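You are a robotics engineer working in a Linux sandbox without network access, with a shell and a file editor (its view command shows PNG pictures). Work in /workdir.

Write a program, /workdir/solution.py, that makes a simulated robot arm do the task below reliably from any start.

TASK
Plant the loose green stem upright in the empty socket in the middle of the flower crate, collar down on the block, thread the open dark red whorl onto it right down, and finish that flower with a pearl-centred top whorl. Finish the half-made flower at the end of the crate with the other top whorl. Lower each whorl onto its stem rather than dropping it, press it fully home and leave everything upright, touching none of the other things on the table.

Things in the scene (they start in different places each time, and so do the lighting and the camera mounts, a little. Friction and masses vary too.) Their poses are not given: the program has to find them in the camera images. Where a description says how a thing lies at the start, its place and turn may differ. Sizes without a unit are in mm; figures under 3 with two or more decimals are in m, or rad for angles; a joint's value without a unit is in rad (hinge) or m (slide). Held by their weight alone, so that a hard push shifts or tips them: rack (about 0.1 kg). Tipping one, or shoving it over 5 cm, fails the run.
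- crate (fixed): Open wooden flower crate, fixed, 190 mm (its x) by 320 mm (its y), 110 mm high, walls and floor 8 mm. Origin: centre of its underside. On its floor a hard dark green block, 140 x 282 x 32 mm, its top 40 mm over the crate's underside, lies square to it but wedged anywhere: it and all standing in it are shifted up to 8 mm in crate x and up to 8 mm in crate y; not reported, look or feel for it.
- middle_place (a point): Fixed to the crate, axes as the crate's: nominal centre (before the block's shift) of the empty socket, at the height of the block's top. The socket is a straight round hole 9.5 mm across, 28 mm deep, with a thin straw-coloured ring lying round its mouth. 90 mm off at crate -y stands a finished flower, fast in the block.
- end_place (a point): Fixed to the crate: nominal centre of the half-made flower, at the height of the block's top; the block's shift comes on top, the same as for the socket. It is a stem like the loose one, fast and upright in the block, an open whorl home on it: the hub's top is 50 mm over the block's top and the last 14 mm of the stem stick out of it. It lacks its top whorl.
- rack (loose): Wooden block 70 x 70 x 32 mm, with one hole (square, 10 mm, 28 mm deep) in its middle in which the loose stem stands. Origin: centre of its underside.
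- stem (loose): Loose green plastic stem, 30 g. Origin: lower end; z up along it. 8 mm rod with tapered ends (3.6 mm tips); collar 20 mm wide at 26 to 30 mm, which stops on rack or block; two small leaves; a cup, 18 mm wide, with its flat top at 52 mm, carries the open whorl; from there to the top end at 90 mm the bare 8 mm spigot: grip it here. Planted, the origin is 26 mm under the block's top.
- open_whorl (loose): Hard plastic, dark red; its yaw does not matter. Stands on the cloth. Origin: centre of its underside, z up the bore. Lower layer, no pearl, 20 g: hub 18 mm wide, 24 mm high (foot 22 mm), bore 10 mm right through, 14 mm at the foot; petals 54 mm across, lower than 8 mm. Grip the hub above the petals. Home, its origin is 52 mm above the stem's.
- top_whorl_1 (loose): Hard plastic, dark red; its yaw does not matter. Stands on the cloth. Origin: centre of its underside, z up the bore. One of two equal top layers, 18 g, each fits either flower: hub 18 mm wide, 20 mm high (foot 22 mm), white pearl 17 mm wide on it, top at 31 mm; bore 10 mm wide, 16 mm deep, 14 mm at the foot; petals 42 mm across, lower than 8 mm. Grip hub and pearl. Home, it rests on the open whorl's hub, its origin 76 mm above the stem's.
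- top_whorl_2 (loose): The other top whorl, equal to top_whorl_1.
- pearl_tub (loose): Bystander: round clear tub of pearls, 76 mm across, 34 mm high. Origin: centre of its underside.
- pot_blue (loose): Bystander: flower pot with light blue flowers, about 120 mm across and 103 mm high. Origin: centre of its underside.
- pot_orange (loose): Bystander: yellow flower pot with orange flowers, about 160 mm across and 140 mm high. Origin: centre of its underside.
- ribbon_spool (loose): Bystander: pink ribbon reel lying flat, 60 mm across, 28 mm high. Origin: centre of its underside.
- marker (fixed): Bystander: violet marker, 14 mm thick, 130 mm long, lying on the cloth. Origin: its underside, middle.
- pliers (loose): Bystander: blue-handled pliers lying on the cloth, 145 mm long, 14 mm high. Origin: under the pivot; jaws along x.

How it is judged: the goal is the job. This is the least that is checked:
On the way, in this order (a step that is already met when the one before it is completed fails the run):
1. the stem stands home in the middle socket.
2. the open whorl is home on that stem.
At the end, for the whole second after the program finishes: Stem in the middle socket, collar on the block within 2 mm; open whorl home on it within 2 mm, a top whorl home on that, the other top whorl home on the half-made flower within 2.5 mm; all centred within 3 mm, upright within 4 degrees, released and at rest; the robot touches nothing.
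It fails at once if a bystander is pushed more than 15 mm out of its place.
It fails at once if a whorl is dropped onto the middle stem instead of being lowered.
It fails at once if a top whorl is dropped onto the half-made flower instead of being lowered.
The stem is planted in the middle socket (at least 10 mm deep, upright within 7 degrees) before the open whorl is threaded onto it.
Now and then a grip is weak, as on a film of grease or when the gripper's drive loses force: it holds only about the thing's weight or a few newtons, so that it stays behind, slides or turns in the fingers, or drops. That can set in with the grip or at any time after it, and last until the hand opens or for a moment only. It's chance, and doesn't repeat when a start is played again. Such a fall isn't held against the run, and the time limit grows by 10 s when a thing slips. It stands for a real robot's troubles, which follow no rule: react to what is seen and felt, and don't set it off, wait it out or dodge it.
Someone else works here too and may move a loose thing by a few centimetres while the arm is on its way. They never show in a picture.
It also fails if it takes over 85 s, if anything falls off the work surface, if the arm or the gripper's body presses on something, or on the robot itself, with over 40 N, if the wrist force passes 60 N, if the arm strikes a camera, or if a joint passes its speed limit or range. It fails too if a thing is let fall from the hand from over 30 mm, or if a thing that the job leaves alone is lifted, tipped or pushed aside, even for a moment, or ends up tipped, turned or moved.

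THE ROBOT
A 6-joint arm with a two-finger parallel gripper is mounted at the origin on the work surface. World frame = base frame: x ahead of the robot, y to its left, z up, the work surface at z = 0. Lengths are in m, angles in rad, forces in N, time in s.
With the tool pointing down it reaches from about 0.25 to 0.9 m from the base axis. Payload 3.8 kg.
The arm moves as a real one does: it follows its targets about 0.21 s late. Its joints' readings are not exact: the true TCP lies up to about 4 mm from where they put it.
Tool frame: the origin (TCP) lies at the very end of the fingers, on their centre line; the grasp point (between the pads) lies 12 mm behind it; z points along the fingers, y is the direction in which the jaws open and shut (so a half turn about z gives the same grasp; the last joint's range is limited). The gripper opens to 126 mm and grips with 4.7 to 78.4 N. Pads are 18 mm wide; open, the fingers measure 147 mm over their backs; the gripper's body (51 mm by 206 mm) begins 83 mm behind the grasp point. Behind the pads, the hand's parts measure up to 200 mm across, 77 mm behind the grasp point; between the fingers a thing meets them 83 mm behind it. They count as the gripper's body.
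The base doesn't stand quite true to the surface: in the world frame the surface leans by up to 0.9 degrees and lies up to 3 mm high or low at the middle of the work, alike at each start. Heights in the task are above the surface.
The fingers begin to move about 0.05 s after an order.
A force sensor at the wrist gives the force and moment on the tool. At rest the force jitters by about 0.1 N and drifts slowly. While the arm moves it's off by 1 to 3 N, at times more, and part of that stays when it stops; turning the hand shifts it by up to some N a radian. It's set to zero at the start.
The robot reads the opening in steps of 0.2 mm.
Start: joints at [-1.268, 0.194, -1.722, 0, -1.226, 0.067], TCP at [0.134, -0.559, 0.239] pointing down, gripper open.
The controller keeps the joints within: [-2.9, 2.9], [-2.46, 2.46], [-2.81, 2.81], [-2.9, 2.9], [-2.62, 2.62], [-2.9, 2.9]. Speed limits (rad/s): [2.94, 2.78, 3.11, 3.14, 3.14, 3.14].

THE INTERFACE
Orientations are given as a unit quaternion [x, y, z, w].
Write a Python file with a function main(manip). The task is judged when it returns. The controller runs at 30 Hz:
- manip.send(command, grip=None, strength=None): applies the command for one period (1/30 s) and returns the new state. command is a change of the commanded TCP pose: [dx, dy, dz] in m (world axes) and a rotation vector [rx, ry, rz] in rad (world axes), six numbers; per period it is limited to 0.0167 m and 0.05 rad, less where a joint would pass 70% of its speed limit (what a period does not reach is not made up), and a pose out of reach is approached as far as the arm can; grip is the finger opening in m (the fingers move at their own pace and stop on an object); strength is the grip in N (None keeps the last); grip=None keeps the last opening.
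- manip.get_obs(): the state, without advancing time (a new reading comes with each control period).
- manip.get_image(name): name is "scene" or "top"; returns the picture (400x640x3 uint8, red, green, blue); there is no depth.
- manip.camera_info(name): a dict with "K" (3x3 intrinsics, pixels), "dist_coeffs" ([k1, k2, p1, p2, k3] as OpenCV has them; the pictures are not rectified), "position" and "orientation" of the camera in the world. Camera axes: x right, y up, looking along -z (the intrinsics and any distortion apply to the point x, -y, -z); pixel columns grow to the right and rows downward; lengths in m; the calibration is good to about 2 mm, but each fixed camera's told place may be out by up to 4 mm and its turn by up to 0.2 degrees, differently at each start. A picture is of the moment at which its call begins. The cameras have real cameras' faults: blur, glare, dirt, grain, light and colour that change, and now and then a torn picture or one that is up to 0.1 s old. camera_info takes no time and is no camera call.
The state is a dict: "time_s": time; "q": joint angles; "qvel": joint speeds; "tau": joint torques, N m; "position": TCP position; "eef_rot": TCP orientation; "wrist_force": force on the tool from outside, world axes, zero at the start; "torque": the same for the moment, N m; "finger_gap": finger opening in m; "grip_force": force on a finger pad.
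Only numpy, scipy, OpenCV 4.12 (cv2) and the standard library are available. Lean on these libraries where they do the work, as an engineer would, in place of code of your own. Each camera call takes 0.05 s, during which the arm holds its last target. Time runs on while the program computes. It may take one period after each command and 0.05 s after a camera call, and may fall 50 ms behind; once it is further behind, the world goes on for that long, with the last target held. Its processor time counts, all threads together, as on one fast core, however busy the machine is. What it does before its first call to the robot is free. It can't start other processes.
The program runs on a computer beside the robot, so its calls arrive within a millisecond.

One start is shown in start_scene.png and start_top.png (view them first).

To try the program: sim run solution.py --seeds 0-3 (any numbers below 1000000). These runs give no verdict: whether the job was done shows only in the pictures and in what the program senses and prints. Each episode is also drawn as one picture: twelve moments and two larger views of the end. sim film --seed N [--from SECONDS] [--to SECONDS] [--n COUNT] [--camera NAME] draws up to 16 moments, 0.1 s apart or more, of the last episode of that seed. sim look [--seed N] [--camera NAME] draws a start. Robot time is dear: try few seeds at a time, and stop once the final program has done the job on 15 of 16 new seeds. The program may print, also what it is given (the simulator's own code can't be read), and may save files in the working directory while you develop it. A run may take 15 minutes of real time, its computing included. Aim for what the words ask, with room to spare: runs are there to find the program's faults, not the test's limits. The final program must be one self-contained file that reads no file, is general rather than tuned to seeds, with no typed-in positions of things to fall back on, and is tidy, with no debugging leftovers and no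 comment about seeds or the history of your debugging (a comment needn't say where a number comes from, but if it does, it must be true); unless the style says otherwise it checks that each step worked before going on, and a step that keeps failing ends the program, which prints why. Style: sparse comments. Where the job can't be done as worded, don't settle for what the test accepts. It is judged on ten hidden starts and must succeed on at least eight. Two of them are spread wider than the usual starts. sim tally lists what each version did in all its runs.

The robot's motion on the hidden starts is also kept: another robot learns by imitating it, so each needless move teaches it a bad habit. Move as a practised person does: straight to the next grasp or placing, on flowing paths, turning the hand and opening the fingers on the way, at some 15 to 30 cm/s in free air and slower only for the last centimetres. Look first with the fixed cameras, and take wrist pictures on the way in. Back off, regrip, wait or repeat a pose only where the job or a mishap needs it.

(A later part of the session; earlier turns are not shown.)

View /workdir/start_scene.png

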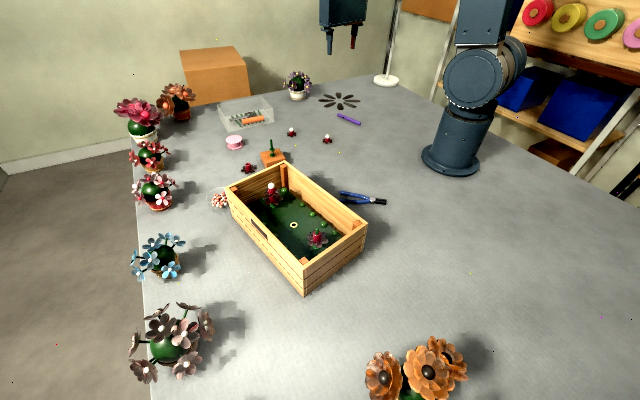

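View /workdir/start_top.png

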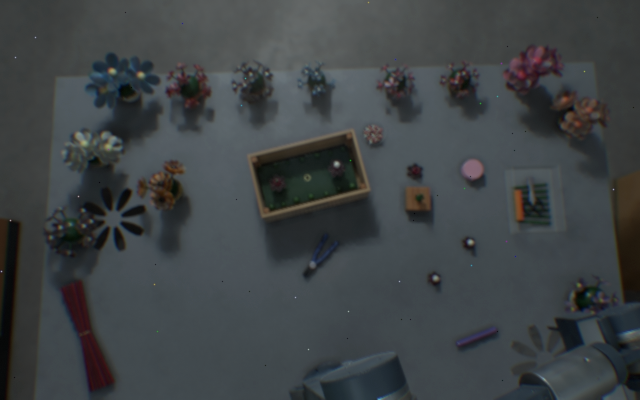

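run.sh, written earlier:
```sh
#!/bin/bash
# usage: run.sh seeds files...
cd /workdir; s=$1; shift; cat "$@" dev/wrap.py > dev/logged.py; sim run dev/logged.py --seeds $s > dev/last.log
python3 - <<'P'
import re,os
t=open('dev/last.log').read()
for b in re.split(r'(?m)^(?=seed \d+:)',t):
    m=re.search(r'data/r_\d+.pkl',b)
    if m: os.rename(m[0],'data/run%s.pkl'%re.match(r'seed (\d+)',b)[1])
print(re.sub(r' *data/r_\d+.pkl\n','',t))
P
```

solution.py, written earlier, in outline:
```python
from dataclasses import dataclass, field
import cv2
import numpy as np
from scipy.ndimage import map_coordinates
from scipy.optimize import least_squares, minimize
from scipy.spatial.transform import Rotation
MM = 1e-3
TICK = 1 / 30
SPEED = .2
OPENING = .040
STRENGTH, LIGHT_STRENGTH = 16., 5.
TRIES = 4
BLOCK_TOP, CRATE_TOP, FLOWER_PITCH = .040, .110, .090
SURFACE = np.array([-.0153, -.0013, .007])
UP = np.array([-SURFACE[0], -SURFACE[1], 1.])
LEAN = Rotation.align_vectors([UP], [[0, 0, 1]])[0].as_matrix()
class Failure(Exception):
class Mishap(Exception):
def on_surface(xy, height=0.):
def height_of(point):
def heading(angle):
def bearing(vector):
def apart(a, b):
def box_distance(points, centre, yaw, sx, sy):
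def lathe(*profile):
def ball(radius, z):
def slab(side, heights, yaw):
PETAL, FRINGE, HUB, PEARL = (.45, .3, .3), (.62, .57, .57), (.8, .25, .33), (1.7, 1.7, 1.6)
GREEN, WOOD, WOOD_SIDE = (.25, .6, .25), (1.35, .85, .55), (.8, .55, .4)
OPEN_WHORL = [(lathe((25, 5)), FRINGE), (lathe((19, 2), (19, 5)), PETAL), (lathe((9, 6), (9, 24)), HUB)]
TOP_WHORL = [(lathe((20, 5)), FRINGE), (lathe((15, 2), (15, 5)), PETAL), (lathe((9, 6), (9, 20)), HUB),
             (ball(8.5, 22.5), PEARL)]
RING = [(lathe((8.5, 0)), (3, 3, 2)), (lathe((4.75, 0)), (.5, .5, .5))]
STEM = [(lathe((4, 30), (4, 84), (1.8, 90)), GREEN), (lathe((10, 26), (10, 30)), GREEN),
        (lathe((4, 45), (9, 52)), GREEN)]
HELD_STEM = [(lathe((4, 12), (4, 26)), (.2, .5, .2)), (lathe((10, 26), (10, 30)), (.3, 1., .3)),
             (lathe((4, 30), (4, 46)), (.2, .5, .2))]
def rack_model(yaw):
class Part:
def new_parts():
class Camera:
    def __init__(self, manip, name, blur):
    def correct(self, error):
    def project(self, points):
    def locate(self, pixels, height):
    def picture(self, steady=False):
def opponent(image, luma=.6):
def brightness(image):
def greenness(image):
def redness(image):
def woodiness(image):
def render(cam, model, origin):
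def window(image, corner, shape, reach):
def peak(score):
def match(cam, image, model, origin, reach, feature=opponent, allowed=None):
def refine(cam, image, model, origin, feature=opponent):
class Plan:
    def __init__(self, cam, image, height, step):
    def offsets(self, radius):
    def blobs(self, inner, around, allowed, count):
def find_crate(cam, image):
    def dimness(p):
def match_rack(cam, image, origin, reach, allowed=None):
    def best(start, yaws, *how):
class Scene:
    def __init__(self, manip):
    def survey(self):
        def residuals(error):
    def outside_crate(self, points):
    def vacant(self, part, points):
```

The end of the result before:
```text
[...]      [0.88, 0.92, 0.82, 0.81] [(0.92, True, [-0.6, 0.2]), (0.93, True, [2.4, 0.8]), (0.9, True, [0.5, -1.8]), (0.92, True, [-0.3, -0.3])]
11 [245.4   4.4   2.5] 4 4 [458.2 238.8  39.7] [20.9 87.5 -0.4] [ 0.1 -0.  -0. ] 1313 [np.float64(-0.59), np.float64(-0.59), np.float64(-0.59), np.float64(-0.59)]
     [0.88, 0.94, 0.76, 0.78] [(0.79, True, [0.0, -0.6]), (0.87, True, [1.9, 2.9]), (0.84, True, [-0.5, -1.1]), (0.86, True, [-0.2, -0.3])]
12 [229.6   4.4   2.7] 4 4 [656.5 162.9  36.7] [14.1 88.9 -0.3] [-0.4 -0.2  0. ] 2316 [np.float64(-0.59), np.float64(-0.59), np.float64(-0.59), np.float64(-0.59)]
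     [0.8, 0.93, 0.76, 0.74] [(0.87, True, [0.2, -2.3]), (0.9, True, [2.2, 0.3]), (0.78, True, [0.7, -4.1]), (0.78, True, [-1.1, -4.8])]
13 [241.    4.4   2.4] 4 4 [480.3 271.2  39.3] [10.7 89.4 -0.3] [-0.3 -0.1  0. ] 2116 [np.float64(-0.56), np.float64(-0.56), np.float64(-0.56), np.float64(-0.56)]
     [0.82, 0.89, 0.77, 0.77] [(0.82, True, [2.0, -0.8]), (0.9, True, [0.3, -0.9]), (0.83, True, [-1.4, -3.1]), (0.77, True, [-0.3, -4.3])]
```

```bash
cd /workdir; sed -i '/self.manip_note/d' solution.py; cat >> dev/wrap.py <<'E'
def _hook():
    import copy
    ins, aim, grip, rel = Job.insert, Job.aim_stem, Job.grip, Job.release
    def _aim(s, home):
        a, sc = s.arm, s.scene
        e = a.position - s.offset - UP * s.hang
        a.manip.note(ev='hover', expected=e, cam=(sc.side.position, sc.side.R), ring=sc.ring, socket=sc.socket, tcp=a.position, yaw=a.goal[3], hang=s.hang)
        aim(s, home); print('  aim offset', s.offset[:2] * 1e3)
    def _ins(s, part, home):
        t = s.arm.time; n = len(s.arm.manip.obs); f0 = s.arm.force
        ins(s, part, home)
        F = np.array([o[2]['wrist_force'] for o in s.arm.manip.obs[n:]]) - f0
        s.arm.manip.note(ev='home', name=part.name, tcp=s.arm.position, home=home, hang=s.hang)
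        print('  %s home t=%.1f (%.1f s) hang %.1f yaw %.2f' % (part.name, s.arm.time, s.arm.time - t, s.hang * 1e3, s.arm.goal[3]), (s.arm.position - home - UP * s.hang) * 1e3, 'lat %.1f fz %.1f gap %.1f' % (np.linalg.norm(F[:-5, :2], axis=1).max(), F[:, 2].max(), s.arm.gap * 1e3))
    Job.insert, Job.aim_stem = _ins, _aim
_hook()
E
dev/run.sh 2-7 solution.py
```

```text
seed 2: ran (45.53 s, 0.28 s of it while the program computed)
  peaks (forces smoothed over 0.04 s; joint_speed as a share of its limit): {'wrist_N': 18.98, 'joint_speed': 0.41}; upsets: ['open_whorl was moved 19 mm at 2.7 s']
  printed:
    the open whorl has moved
      aim offset [-2.3 -0.8]
      stem home t=10.5 (2.4 s) hang 61.4 yaw -0.66 [-1.5 -1.6  0.9] lat 3.3 fz 18.4 gap 7.3
      open whorl home t=20.6 (2.7 s) hang 11.0 yaw -0.66 [-1.4 -1.5 -1.1] lat 1.0 fz 14.4 gap 17.2
      first top whorl home t=31.5 (2.0 s) hang 11.0 yaw -0.66 [-1.2 -1.4 -1.4] lat 0.9 fz 11.7 gap 17.2
      second top whorl home t=42.8 (2.3 s) hang 11.1 yaw -0.68 [-0.4 -0.9 -1.3] lat 5.2 fz 14.6 gap 17.0
    done: both flowers are finished
seed 3: ran (48.71 s, 0.24 s of it while the program computed)
  peaks (forces smoothed over 0.04 s; joint_speed as a share of its limit): {'wrist_N': 13.67, 'joint_speed': 0.34}; upsets: ['open_whorl was moved 25 mm at 14.6 s']
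  printed:
      aim offset [ 1.2 -1.4]
      stem home t=11.7 (2.5 s) hang 61.3 yaw -0.63 [ 1.  -1.2 -0.8] lat 1.1 fz 13.4 gap 7.4
    the open whorl has moved
      open whorl home t=24.6 (2.8 s) hang 11.1 yaw -0.63 [ 1.3 -0.3 -1.4] lat 1.3 fz 11.7 gap 17.5
      first top whorl home t=34.1 (2.1 s) hang 11.1 yaw -0.63 [ 1.1 -0.6 -1.2] lat 1.6 fz 9.4 gap 17.0
      second top whorl home t=46.0 (2.1 s) hang 10.9 yaw -0.63 [ 1.  -0.8 -1.4] lat 1.7 fz 11.1 gap 17.2
    done: both flowers are finished
seed 4: ran (47.23 s, 0.27 s of it while the program computed)
  peaks (forces smoothed over 0.04 s; joint_speed as a share of its limit): {'wrist_N': 13.84, 'joint_speed': 0.3}
  printed:
    stem: it slipped out on the way
      aim offset [0. 0.]
      stem home t=15.0 (2.8 s) hang 59.9 yaw -0.39 [ 0.7 -1.1 -0.8] lat 4.1 fz 13.8 gap 7.3
      open whorl home t=26.2 (2.8 s) hang 11.2 yaw -0.39 [ 1.3 -0.1 -1.2] lat 1.3 fz 12.5 gap 17.3
      first top whorl home t=35.3 (2.0 s) hang 11.0 yaw -0.39 [ 1.1 -1.  -1. ] lat 0.7 fz 9.1 gap 17.0
      second top whorl home t=44.5 (2.0 s) hang 11.0 yaw -0.38 [ 0.9 -1.  -1. ] lat 2.1 fz 11.2 gap 17.2
    done: both flowers are finished
seed 5: ran (48.42 s, 0.23 s of it while the program computed)
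  peaks (forces smoothed over 0.04 s; joint_speed as a share of its limit): {'wrist_N': 13.71, 'joint_speed': 0.34}
  printed:
      aim offset [0. 0.]
      stem home t=11.3 (2.5 s) hang 61.3 yaw -0.51 [ 0.   0.4 -0.6] lat 1.1 fz 13.1 gap 7.4
      open whorl home t=24.4 (2.8 s) hang 11.1 yaw -0.51 [-0.2  0.7 -1.4] lat 1.3 fz 10.6 gap 17.5
      first top whorl home t=34.7 (2.0 s) hang 11.0 yaw -0.51 [ 0.5  1.3 -1.3] lat 1.8 fz 9.2 gap 17.2
      second top whorl home t=45.7 (2.1 s) hang 10.8 yaw -0.52 [ 0.3  0.6 -1.1] lat 2.2 fz 11.7 gap 17.2
    done: both flowers are finished
seed 6: ran (50.18 s, 0.22 s of it while the program computed)
  peaks (forces smoothed over 0.04 s; joint_speed as a share of its limit): {'wrist_N': 16.3, 'joint_speed': 0.36}
  printed:
      aim offset [ 1.4 -2.2]
      stem home t=11.7 (2.6 s) hang 61.3 yaw -0.65 [ 1.  -2.1 -1.1] lat 1.4 fz 12.7 gap 7.4
      open whorl home t=24.0 (3.6 s) hang 11.1 yaw -0.66 [ 0.6 -1.2 -8. ] lat 1.3 fz 9.5 gap 17.3
      first top whorl home t=34.7 (2.1 s) hang 11.0 yaw -0.66 [ 1.5 -1.7 -1.3] lat 0.9 fz 9.0 gap 17.2
      second top whorl home t=47.5 (2.2 s) hang 11.0 yaw -0.62 [ 0.8 -0.9 -1.5] lat 3.4 fz 11.7 gap 17.2
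    done: both flowers are finished
seed 7: ran (46.41 s, 0.21 s of it while the program computed)
  peaks (forces smoothed over 0.04 s; joint_speed as a share of its limit): {'wrist_N': 11.82, 'joint_speed': 0.3}
  printed:
      aim offset [0. 0.]
      stem home t=11.6 (2.8 s) hang 61.3 yaw -0.43 [ 0.4 -0.  -0.7] lat 4.5 fz 11.8 gap 7.4
      open whorl home t=21.3 (2.7 s) hang 11.1 yaw -0.43 [ 0.3  0.5 -1. ] lat 1.4 fz 11.5 gap 17.0
      first top whorl home t=31.3 (2.0 s) hang 11.0 yaw -0.43 [ 0.6  0.1 -1. ] lat 1.4 fz 9.4 gap 17.2
      second top whorl home t=43.7 (2.4 s) hang 11.0 yaw -0.43 [ 1.2  0.3 -1.2] lat 6.6 fz 8.5 gap 17.2
    done: both flowers are finished
seed 2 drawn, picture: /workdir/pics/film_25_2.png
seed 3 drawn, picture: /workdir/pics/film_25_3.png
seed 4 drawn, picture: /workdir/pics/film_25_4.png
seed 5 drawn, picture: /workdir/pics/film_25_5.png
seed 6 drawn, picture: /workdir/pics/film_25_6.png
seed 7 drawn, picture: /workdir/pics/film_25_7.png
6 run
```

```bash
cd /workdir; cat > dev/t4.py <<'E'
import sys,pickle,time; sys.path.insert(0,'.')
from solution import *
np.set_printoptions(precision=1,suppress=True,linewidth=200)
L=lambda s:pickle.load(open(f'data/run{s}.pkl','rb'))
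for s,t,w in((2,2.7,(.521,-.264,0)),(3,14.6,(.531,-.482,0))):
    o=min(L(s)['obs'],key=lambda o:abs(o[2]['time_s']-t))[2];print(s,o['position']*1e3,(o['position']-w)*1e3)
for c,g,o in L(4)['obs'][::2]:
    if 3.6<o['time_s']<9: print('%.2f'%o['time_s'],o['position']*1e3,o['wrist_force'],'%.1f %.1f'%(o['finger_gap']*1e3,o['grip_force']))
print()
for c,g,o in L(6)['obs'][::3]:
    if 22.3<o['time_s']<24.5: print('%.2f'%o['time_s'],o['position']*1e3,o['wrist_force'],'%.1f %.1f'%(o['finger_gap']*1e3,o['grip_force']))
E
python3 dev/t4.py
cat > dev/hov.py <<'E'
import sys,pickle,time,glob; sys.path.insert(0,'.')
from solution import *
np.set_printoptions(precision=1,suppress=True,linewidth=200)
class M:
    def __init__(s,d,i): s.d=d; s.i=i
    def camera_info(s,n): return s.d['info'][n]
    def get_image(s,n): s.i+=1; assert s.d['img'][s.i-1][0]==n; return s.d['img'][s.i-1][2]
def load(k):
    d=pickle.load(open(f'data/run{k}.pkl','rb'))
    t,i,n=[x for x in d['notes'] if x[2].get('ev')=='hover'][0]
    cam=Camera(M(d,3),'scene',.6);cam.position,cam.R=n['cam'];B=cam.picture(True);cam.manip.i=i
    return cam,cam.picture(True),B,n
if __name__=='__main__':
  rows=[]
  for k in map(int,sys.argv[1:]):
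    cam,I,B,n=load(k);p,q=match(cam,I,HELD_STEM,n['expected'],4,greenness);print(k,(p-n['expected'])*1e3,round(q,2))
    u=cam.project(n['expected']+UP*.03).round();w=lambda X:cv2.resize(cv2.getRectSubPix(X,(41,51),tuple(u)),None,fx=7,fy=7,interpolation=cv2.INTER_CUBIC)
    rows.append(np.vstack([np.clip(w(I),0,1)**.6*255,np.dstack([w(greenness(I))*420]*3)]))
  cv2.imwrite('dev/z.png',np.hstack(rows)[...,::-1].clip(0,255).astype(np.uint8))
E
python3 dev/hov.py 2 3 4 5 6 7
```

View /workdir/dev/z.png

View /workdir/pics/film_25_6.png

```text
2 [ 386.3 -278.7  154.7] [-134.7  -14.7  154.7]
3 [ 561.8 -229.2  140.4] [ 30.8 252.8 140.4]
3.67 [ 563.2 -312.8   96.7] [ 0.   0.6 -0.7] 39.9 0.0
3.73 [ 564.  -313.    94.4] [0.8 0.2 0.8] 39.9 0.0
3.80 [ 564.2 -313.    91.9] [0.3 0.3 0.6] 39.9 0.0
3.87 [ 563.7 -312.6   88.5] [0.2 0.5 0.1] 39.9 0.0
3.93 [ 562.9 -312.2   84.4] [0.4 0.3 0.2] 39.9 0.0
4.00 [ 562.1 -311.7   80. ] [ 0.  -0.4 -0.5] 39.9 0.0
4.07 [ 561.6 -311.4   76.1] [-0.3  0.6 -1. ] 39.9 0.0
4.13 [ 561.3 -311.3   72.9] [ 0.5 -0.2 -0.4] 39.9 0.0
4.20 [ 561.2 -311.3   70.4] [ 0.5 -0.  -0.2] 39.9 0.0
4.27 [ 561.2 -311.2   68.5] [ 0.4  0.2 -0.8] 39.9 0.0
4.33 [ 561.1 -311.2   67.2] [ 0.6  0.5 -0.4] 39.9 0.0
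4.40 [ 561.2 -311.2   66.6] [ 0.1 -0.1  0.2] 39.9 0.0
4.47 [ 561.4 -310.9   66.3] [ 0.3  0.5 -0.3] 39.9 0.0
4.53 [ 561.6 -310.7   66.3] [ 0.5  0.4 -0.2] 39.1 0.0
4.60 [ 561.7 -310.7   66.3] [ 0.3  0.4 -0.1] 29.4 0.0
4.67 [ 561.6 -310.7   66.2] [ 0.4  0.2 -0.2] 15.7 0.0
4.73 [ 561.6 -310.6   66.2] [ 0.4  0.6 -0.2] 7.3 16.0
4.80 [ 561.6 -310.6   66.2] [ 0.2  0.1 -0.2] 7.3 16.0
4.87 [ 561.6 -310.6   66.2] [ 0.6  0.4 -0.1] 7.3 16.0
4.93 [ 561.6 -310.6   66.2] [0.5 0.3 0.6] 7.6 6.7
5.00 [ 561.6 -310.6   66.2] [0.4 0.3 0.3] 7.8 2.1
5.07 [ 561.6 -310.6   66.2] [0.2 0.5 0.2] 7.8 1.9
5.13 [ 561.6 -310.6   66.2] [0.5 0.2 0.5] 7.8 1.9
5.20 [ 560.9 -310.3   66.2] [ 0.9 -0.  -0.2] 7.8 1.9
5.27 [ 559.  -309.4   67.3] [ 0.9 -0.1 -0.3] 7.8 1.9
5.33 [ 557.8 -308.9   70.4] [ 0.5  0.  -0.8] 7.8 1.9
5.40 [ 558.  -309.    75.4] [-0.2  0.7 -1. ] 7.8 1.9
5.47 [ 559.  -309.5   82. ] [-0.3  0.1 -1. ] 7.6 1.9
5.53 [ 560.1 -310.    90. ] [ 0.5  0.4 -1.8] 7.1 1.7
5.60 [ 560.8 -310.4   99.1] [ 0.9  1.1 -0.4] 1.8 0.0
5.67 [ 561.2 -310.4  109.4] [ 0.7 -0.4  0.2] 6.1 0.0
5.73 [ 561.7 -309.4  120.6] [ 1.3 -0.6  0.8] 18.5 0.0
5.80 [ 562.5 -307.6  132. ] [0.8 0.1 1.3] 32.5 0.0
5.87 [ 563.7 -305.3  142.1] [ 0.2 -0.2  0.3] 38.1 0.0
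5.93 [ 564.7 -303.5  149.5] [-0.1  0.2  0.5] 39.6 0.0
6.00 [ 565.1 -302.2  153.3] [0.5 0.2 0.4] 39.9 0.0
6.07 [ 564.7 -301.3  154.2] [ 0.7  0.6 -0.3] 39.9 0.0
6.13 [ 564.1 -300.9  154.2] [ 0.5  0.8 -0.3] 39.9 0.0
6.20 [ 563.8 -300.8  154.2] [ 0.7  0.5 -0.2] 39.9 0.0
6.27 [ 563.7 -300.7  154.2] [ 0.7  0.3 -0.1] 39.9 0.0
6.33 [ 563.6 -300.7  154.2] [0.2 0.2 0. ] 39.9 0.0
6.40 [ 563.6 -300.7  154.2] [ 0.5 -0.1  0.2] 39.9 0.0
6.47 [ 563.6 -300.7  154.2] [ 0.4  0.1 -0. ] 39.9 0.0
6.58 [ 563.6 -300.7  154.2] [ 0.3 -0.1  0. ] 39.9 0.0
6.70 [ 563.6 -300.7  154.2] [ 0.5 -0.   0. ] 39.9 0.0
6.77 [ 563.6 -300.7  154.2] [0.5 0.  0.1] 39.9 0.0
6.83 [ 563.6 -300.7  154.2] [ 0.4 -0.  -0.2] 39.9 0.0
6.90 [ 565.6 -301.8  153. ] [1.  1.3 1.3] 39.9 0.0
7.02 [ 568.6 -306.9  141. ] [2.1 0.3 1. ] 39.9 0.0
7.08 [ 566.  -308.1  130. ] [ 0.4  0.2 -1.2] 39.9 0.0
7.15 [ 563.6 -308.8  119.6] [ 0.4 -0.7 -0.5] 39.9 0.0
7.22 [ 562.4 -309.3  110.1] [ 0.2 -0.4 -0.3] 39.9 0.0
7.28 [ 561.6 -309.5  101.5] [ 1.3  0.5 -0.1] 39.9 0.0
7.40 [ 560.8 -309.6   91.1] [ 0.2  0.4 -0.5] 39.9 0.0
7.47 [ 560.9 -309.8   88.1] [ 0.4  0.7 -0.3] 39.9 0.0
7.53 [ 561.5 -310.1   85.8] [0.3 0.6 0.2] 39.9 0.0
7.60 [ 561.9 -310.4   82.8] [0.6 0.7 0.7] 39.9 0.0
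7.67 [ 561.8 -310.4   79.2] [ 0.7  1.  -0.1] 39.9 0.0
7.73 [ 561.4 -310.2   75.4] [0.5 0.2 0.1] 39.9 0.0
7.80 [ 561.  -310.1   71.9] [ 1.2  0.4 -0.5] 39.9 0.0
7.87 [ 560.8 -310.    69.2] [1.4 0.7 0.3] 39.9 0.0
7.93 [ 560.8 -310.    67.1] [ 0.2  1.4 -0. ] 39.9 0.0
8.00 [ 560.8 -310.    65.8] [ 0.2  1.2 -0.1] 39.9 0.0
8.07 [ 560.8 -310.1   65.2] [ 0.4  0.5 -0.4] 39.9 0.0
8.13 [ 560.9 -310.1   64.9] [ 0.5  0.7 -0.4] 39.9 0.0
8.20 [ 561.  -310.2   64.9] [ 0.6  0.7 -0.2] 39.9 0.0
8.27 [ 561.1 -310.2   64.9] [ 0.4  1.1 -0.1] 35.1 0.0
8.33 [ 561.1 -310.2   64.8] [0.5 1.2 0.1] 22.8 0.0
8.40 [ 561.1 -310.2   64.8] [ 0.7  0.9 -0.1] 8.6 0.0
8.47 [ 561.  -310.1   64.8] [ 0.4  1.1 -0.3] 7.3 15.9
8.53 [ 561.  -310.1   64.8] [ 0.6  0.8 -0.3] 7.3 15.9
8.60 [ 561.  -310.1   64.7] [ 0.5  0.7 -0.5] 7.3 15.9
8.67 [ 561.  -310.1   64.7] [ 0.5  0.9 -0.3] 7.3 15.9
8.73 [ 561.  -310.1   64.8] [ 0.5  0.8 -0.5] 7.3 15.9
8.80 [ 561.  -310.1   64.8] [ 0.7  0.9 -0.4] 7.3 15.9
8.87 [ 560.9 -310.1   64.8] [ 1.3  0.6 -0.7] 7.3 15.9
8.93 [ 559.3 -309.3   65. ] [ 0.8  0.9 -1. ] 7.3 15.9

22.40 [597.8 211.9  79.4] [-0.5 -0.1 -0.8] 17.2 3.5
22.50 [597.8 212.   77.6] [-0.3 -0.4 -0.6] 17.2 3.5
22.60 [597.9 212.   76.5] [-0.5 -0.  -0.4] 17.2 3.5
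22.70 [597.9 212.1  75.8] [-0.4  0.2 -0.6] 17.2 3.5
22.80 [597.7 212.5  74.9] [-0.4  0.3 -0.2] 17.2 3.5
22.90 [597.7 212.6  74.1] [-0.4  0.2  0. ] 17.2 3.5
23.00 [597.7 212.6  73.3] [-0.1  0.1  0.8] 17.2 3.5
23.10 [597.7 212.6  72.6] [-0.1 -0.3  0.8] 17.2 3.5
23.20 [597.6 212.6  71.8] [-0.3 -0.5  0.7] 17.2 3.5
23.30 [597.6 212.6  71. ] [-0.5 -0.3  0.6] 17.2 3.5
23.40 [597.5 212.5  70.2] [-0.4 -0.6  0.6] 17.2 3.5
23.50 [597.5 212.5  69.4] [-0.7 -0.2  0.4] 17.2 3.5
23.60 [597.5 212.5  68.7] [-0.1 -0.5  1. ] 17.2 3.5
23.70 [597.4 212.7  67.9] [-0.1 -0.5  0.7] 17.2 3.5
23.80 [597.3 212.8  67.1] [-0.1 -0.2  2.6] 17.2 4.2
23.90 [597.5 213.   66.8] [-0.8 -0.2  7.4] 17.2 4.9
24.00 [597.8 213.   66.6] [-0.6  0.3 10.5] 17.5 5.8
24.10 [598.1 213.2  66.7] [ 0.4 -0.5 16.8] 28.0 8.3
24.25 [598.1 213.2  66.7] [ 0.4 -0.4 15.6] 39.3 7.8
24.35 [598.1 213.2  66.7] [ 0.6 -0.2 15.4] 39.8 7.7
24.45 [598.1 213.1  66.7] [ 0.4 -0.4 15.3] 39.8 7.7
2 [ 3.7  2.7 -0.1] 0.71
3 [-1.   1.7  0. ] 0.78
4 [-1.6  0.6  0. ] 0.44
5 [ 0.   1.2 -0. ] 0.45
6 [-0.8  2.8  0. ] 0.69
7 [ 4.2  2.3 -0.1] 0.47
```

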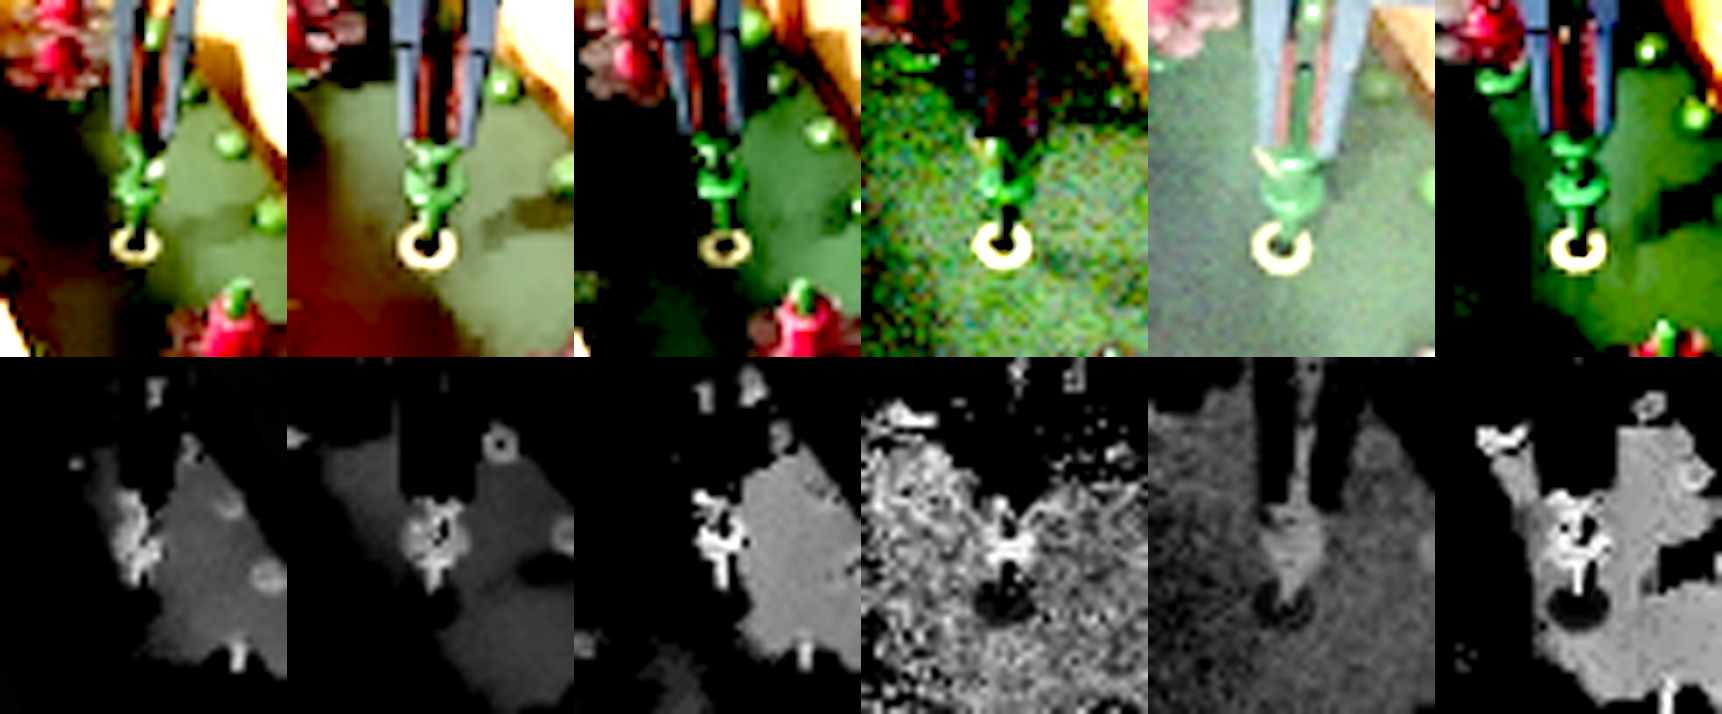

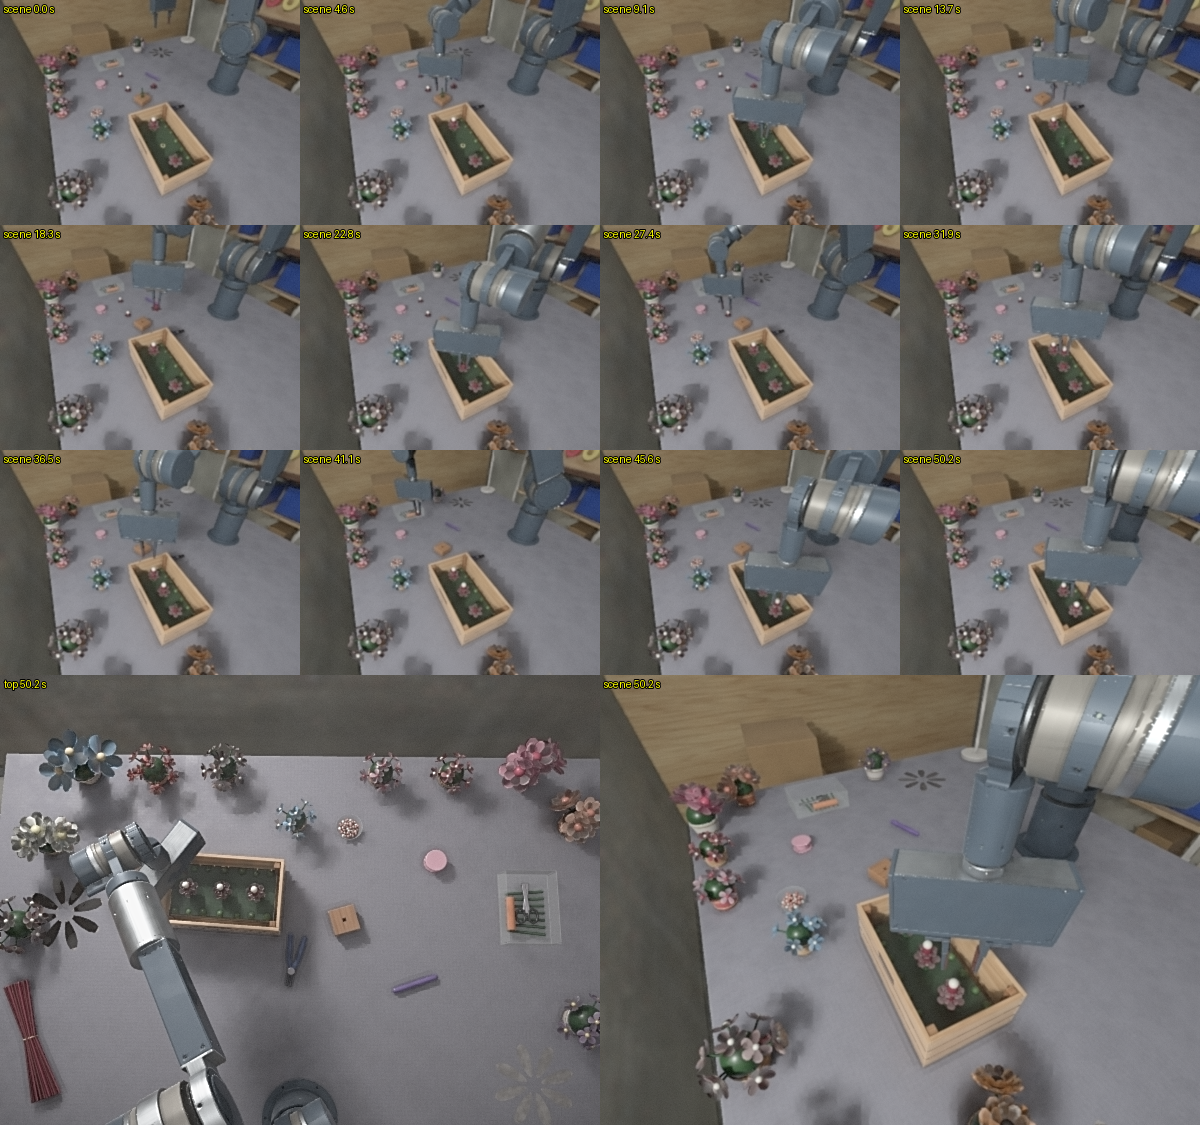

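```bash
cd /workdir; cat > dev/t5.py <<'E'
from hov import *
R_,C_=(.2,.5,.2),(.3,1.,.3)
mods={'a':HELD_STEM,'collar':[(lathe((10,26),(10,30)),C_)],
'cup':[(lathe((4,14),(4,26)),R_),(lathe((10,26),(10,30)),C_),(lathe((4,30),(4,46)),R_),(lathe((4,45),(9,52)),(.25,.75,.25))]}
fe={'g-r':lambda I:I[...,1]-np.maximum(I[...,0],I[...,2]),'g-rb':lambda I:I[...,1]-(I[...,0]+I[...,2])/2,'soft':lambda I:(I[...,1]-np.maximum(I[...,0],I[...,2]))/(I[...,1]+1)}
D=[load(k) for k in range(2,8)]
for a,m in mods.items():
  for b,f in fe.items():
    print(a,b,end=': ')
    for cam,I,B,n in D:
        p,q=match(cam,I,m,n['expected'],4,f);ray=heading(bearing(n['socket']-cam.position));e=(p-n['expected'])*1e3
        print('(%4.1f %4.1f %.2f)'%(e@ray,np.cross(ray,e)[2],q),end=' ')
    print()
E
python3 dev/t5.py
cat > dev/t6.py <<'E'
import sys,pickle; sys.path.insert(0,'.')
from solution import *
np.set_printoptions(precision=2,suppress=True,linewidth=200)
class M:
    def __init__(s,d): s.d=d; s.i={'top':0,'scene':0}
    def camera_info(s,n): return s.d['info'][n]
    def get_image(s,n): s.i[n]+=1; return s.d[n][s.i[n]%8]
D=[]
for k in range(14):
    S=Scene(M(pickle.load(open(f'data/s{k}.pkl','rb'))));D.append((S,S.top.picture(True),S.side.picture(True)))
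def mk(x,top):
    m=[(lathe((x[0],x[2])),FRINGE),(lathe((x[1],x[3]),(x[1],x[2])),PETAL),(lathe((9,5),(9,20 if top else 24)),HUB)]
    return m+[(ball(x[4],22.5),tuple(np.array(PEARL)*x[5]))]*top
for top,x0 in((0,[25,19,5,2]),(1,[20,15,5,2,8.5,1])):
    def ev(x,show=False):
        m=mk(x,top);a=[];b=[];e=[]
        for S,A,B in D:
            for p in (S.parts[2:] if top else S.parts[1:2]):
                p1,q=match(S.top,A,m,p.place,2);a.append(q)
                if S.in_view(S.side,p,p.place):
                    p2,q=match(S.side,B,m,p.place,2);b.append(q)
                    if show:e.append(np.r_[(p2-p1)[:2],(refine(S.side,B,m,p2)-refine(S.top,A,m,p1))[:2]]*1e3)
        if show:print(np.array(x),'top',np.mean(a).round(2),np.min(a).round(2),'side',np.mean(b).round(2),np.min(b).round(2),np.mean(e,0),np.std(e,0))
        return -np.mean(a)-np.mean(b)
    ev(x0,True);x0=np.array(x0,float)
    x=minimize(ev,x0,method='Nelder-Mead',options=dict(maxfev=120,initial_simplex=x0+np.eye(len(x0)+1,len(x0))*[2,2,2,2,1,.3][:len(x0)])).x;ev(x,True)
E
python3 dev/t6.py
```

```text
a g-r: (-3.8  0.7 0.68) (-0.7 -1.4 0.69) ( 0.1 -1.8 0.58) (-0.2  0.2 0.55) (-1.9 -1.7 0.70) (-3.0  0.0 0.60) 
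a g-rb: (-3.1  0.5 0.64) (-0.5 -1.4 0.69) ( 0.4 -1.8 0.55) ( 0.4  0.8 0.48) (-1.1 -1.5 0.74) (-2.3 -0.1 0.58) 
a soft: (-6.1  1.1 0.63) (-1.6 -1.6 0.63) (-0.1 -1.6 0.49) (-0.8  0.0 0.48) (-2.3 -2.1 0.65) (-4.2  1.0 0.50) 
collar g-r: (-4.2  0.5 0.69) (-0.2 -1.1 0.68) (-3.6 -1.8 0.49) (-2.2  1.6 0.49) (-2.9 -2.0 0.73) (-9.5  1.8 0.53) 
collar g-rb: (-3.9  0.1 0.63) ( 0.4 -0.9 0.65) (-2.1 -1.9 0.47) (-0.9  2.8 0.42) (-1.4 -1.7 0.75) (-8.7  1.7 0.49) 
collar soft: (-5.2  0.5 0.66) (-1.5 -1.3 0.63) (-3.7 -2.4 0.43) (-2.1  0.3 0.46) (-4.2 -2.4 0.69) (-10.1  3.9 0.49) 
cup g-r: (-7.6  1.9 0.59) (-6.2 -1.6 0.56) (-2.2 -1.5 0.49) (-7.2  9.1 0.36) (-6.9 -2.0 0.63) (-6.4  0.7 0.55) 
cup g-rb: (-6.5  2.0 0.56) (-5.8 -1.2 0.54) (-1.6 -1.4 0.48) (-8.1  9.0 0.35) (-6.4 -1.7 0.66) (-5.1  0.6 0.51) 
cup soft: (-9.3  2.2 0.56) (-8.0 -1.7 0.52) (-4.2 -1.1 0.44) (-7.5  9.0 0.31) (-7.7 -2.4 0.61) (-10.1  4.3 0.52) 
Traceback (most recent call last):
  File "/workdir/dev/t6.py", line 25, in <module>
    ev(x0,True);x0=np.array(x0,float)
    ~~^^^^^^^^^
  File "/workdir/dev/t6.py", line 16, in ev
    m=mk(x,top);a=[];b=[];e=[]
  File "/workdir/dev/t6.py", line 13, in mk
    return m+[(ball(x[4],22.5),tuple(np.array(PEARL)*x[5]))]*top
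                    ~^^^
IndexError: list index out of range
```

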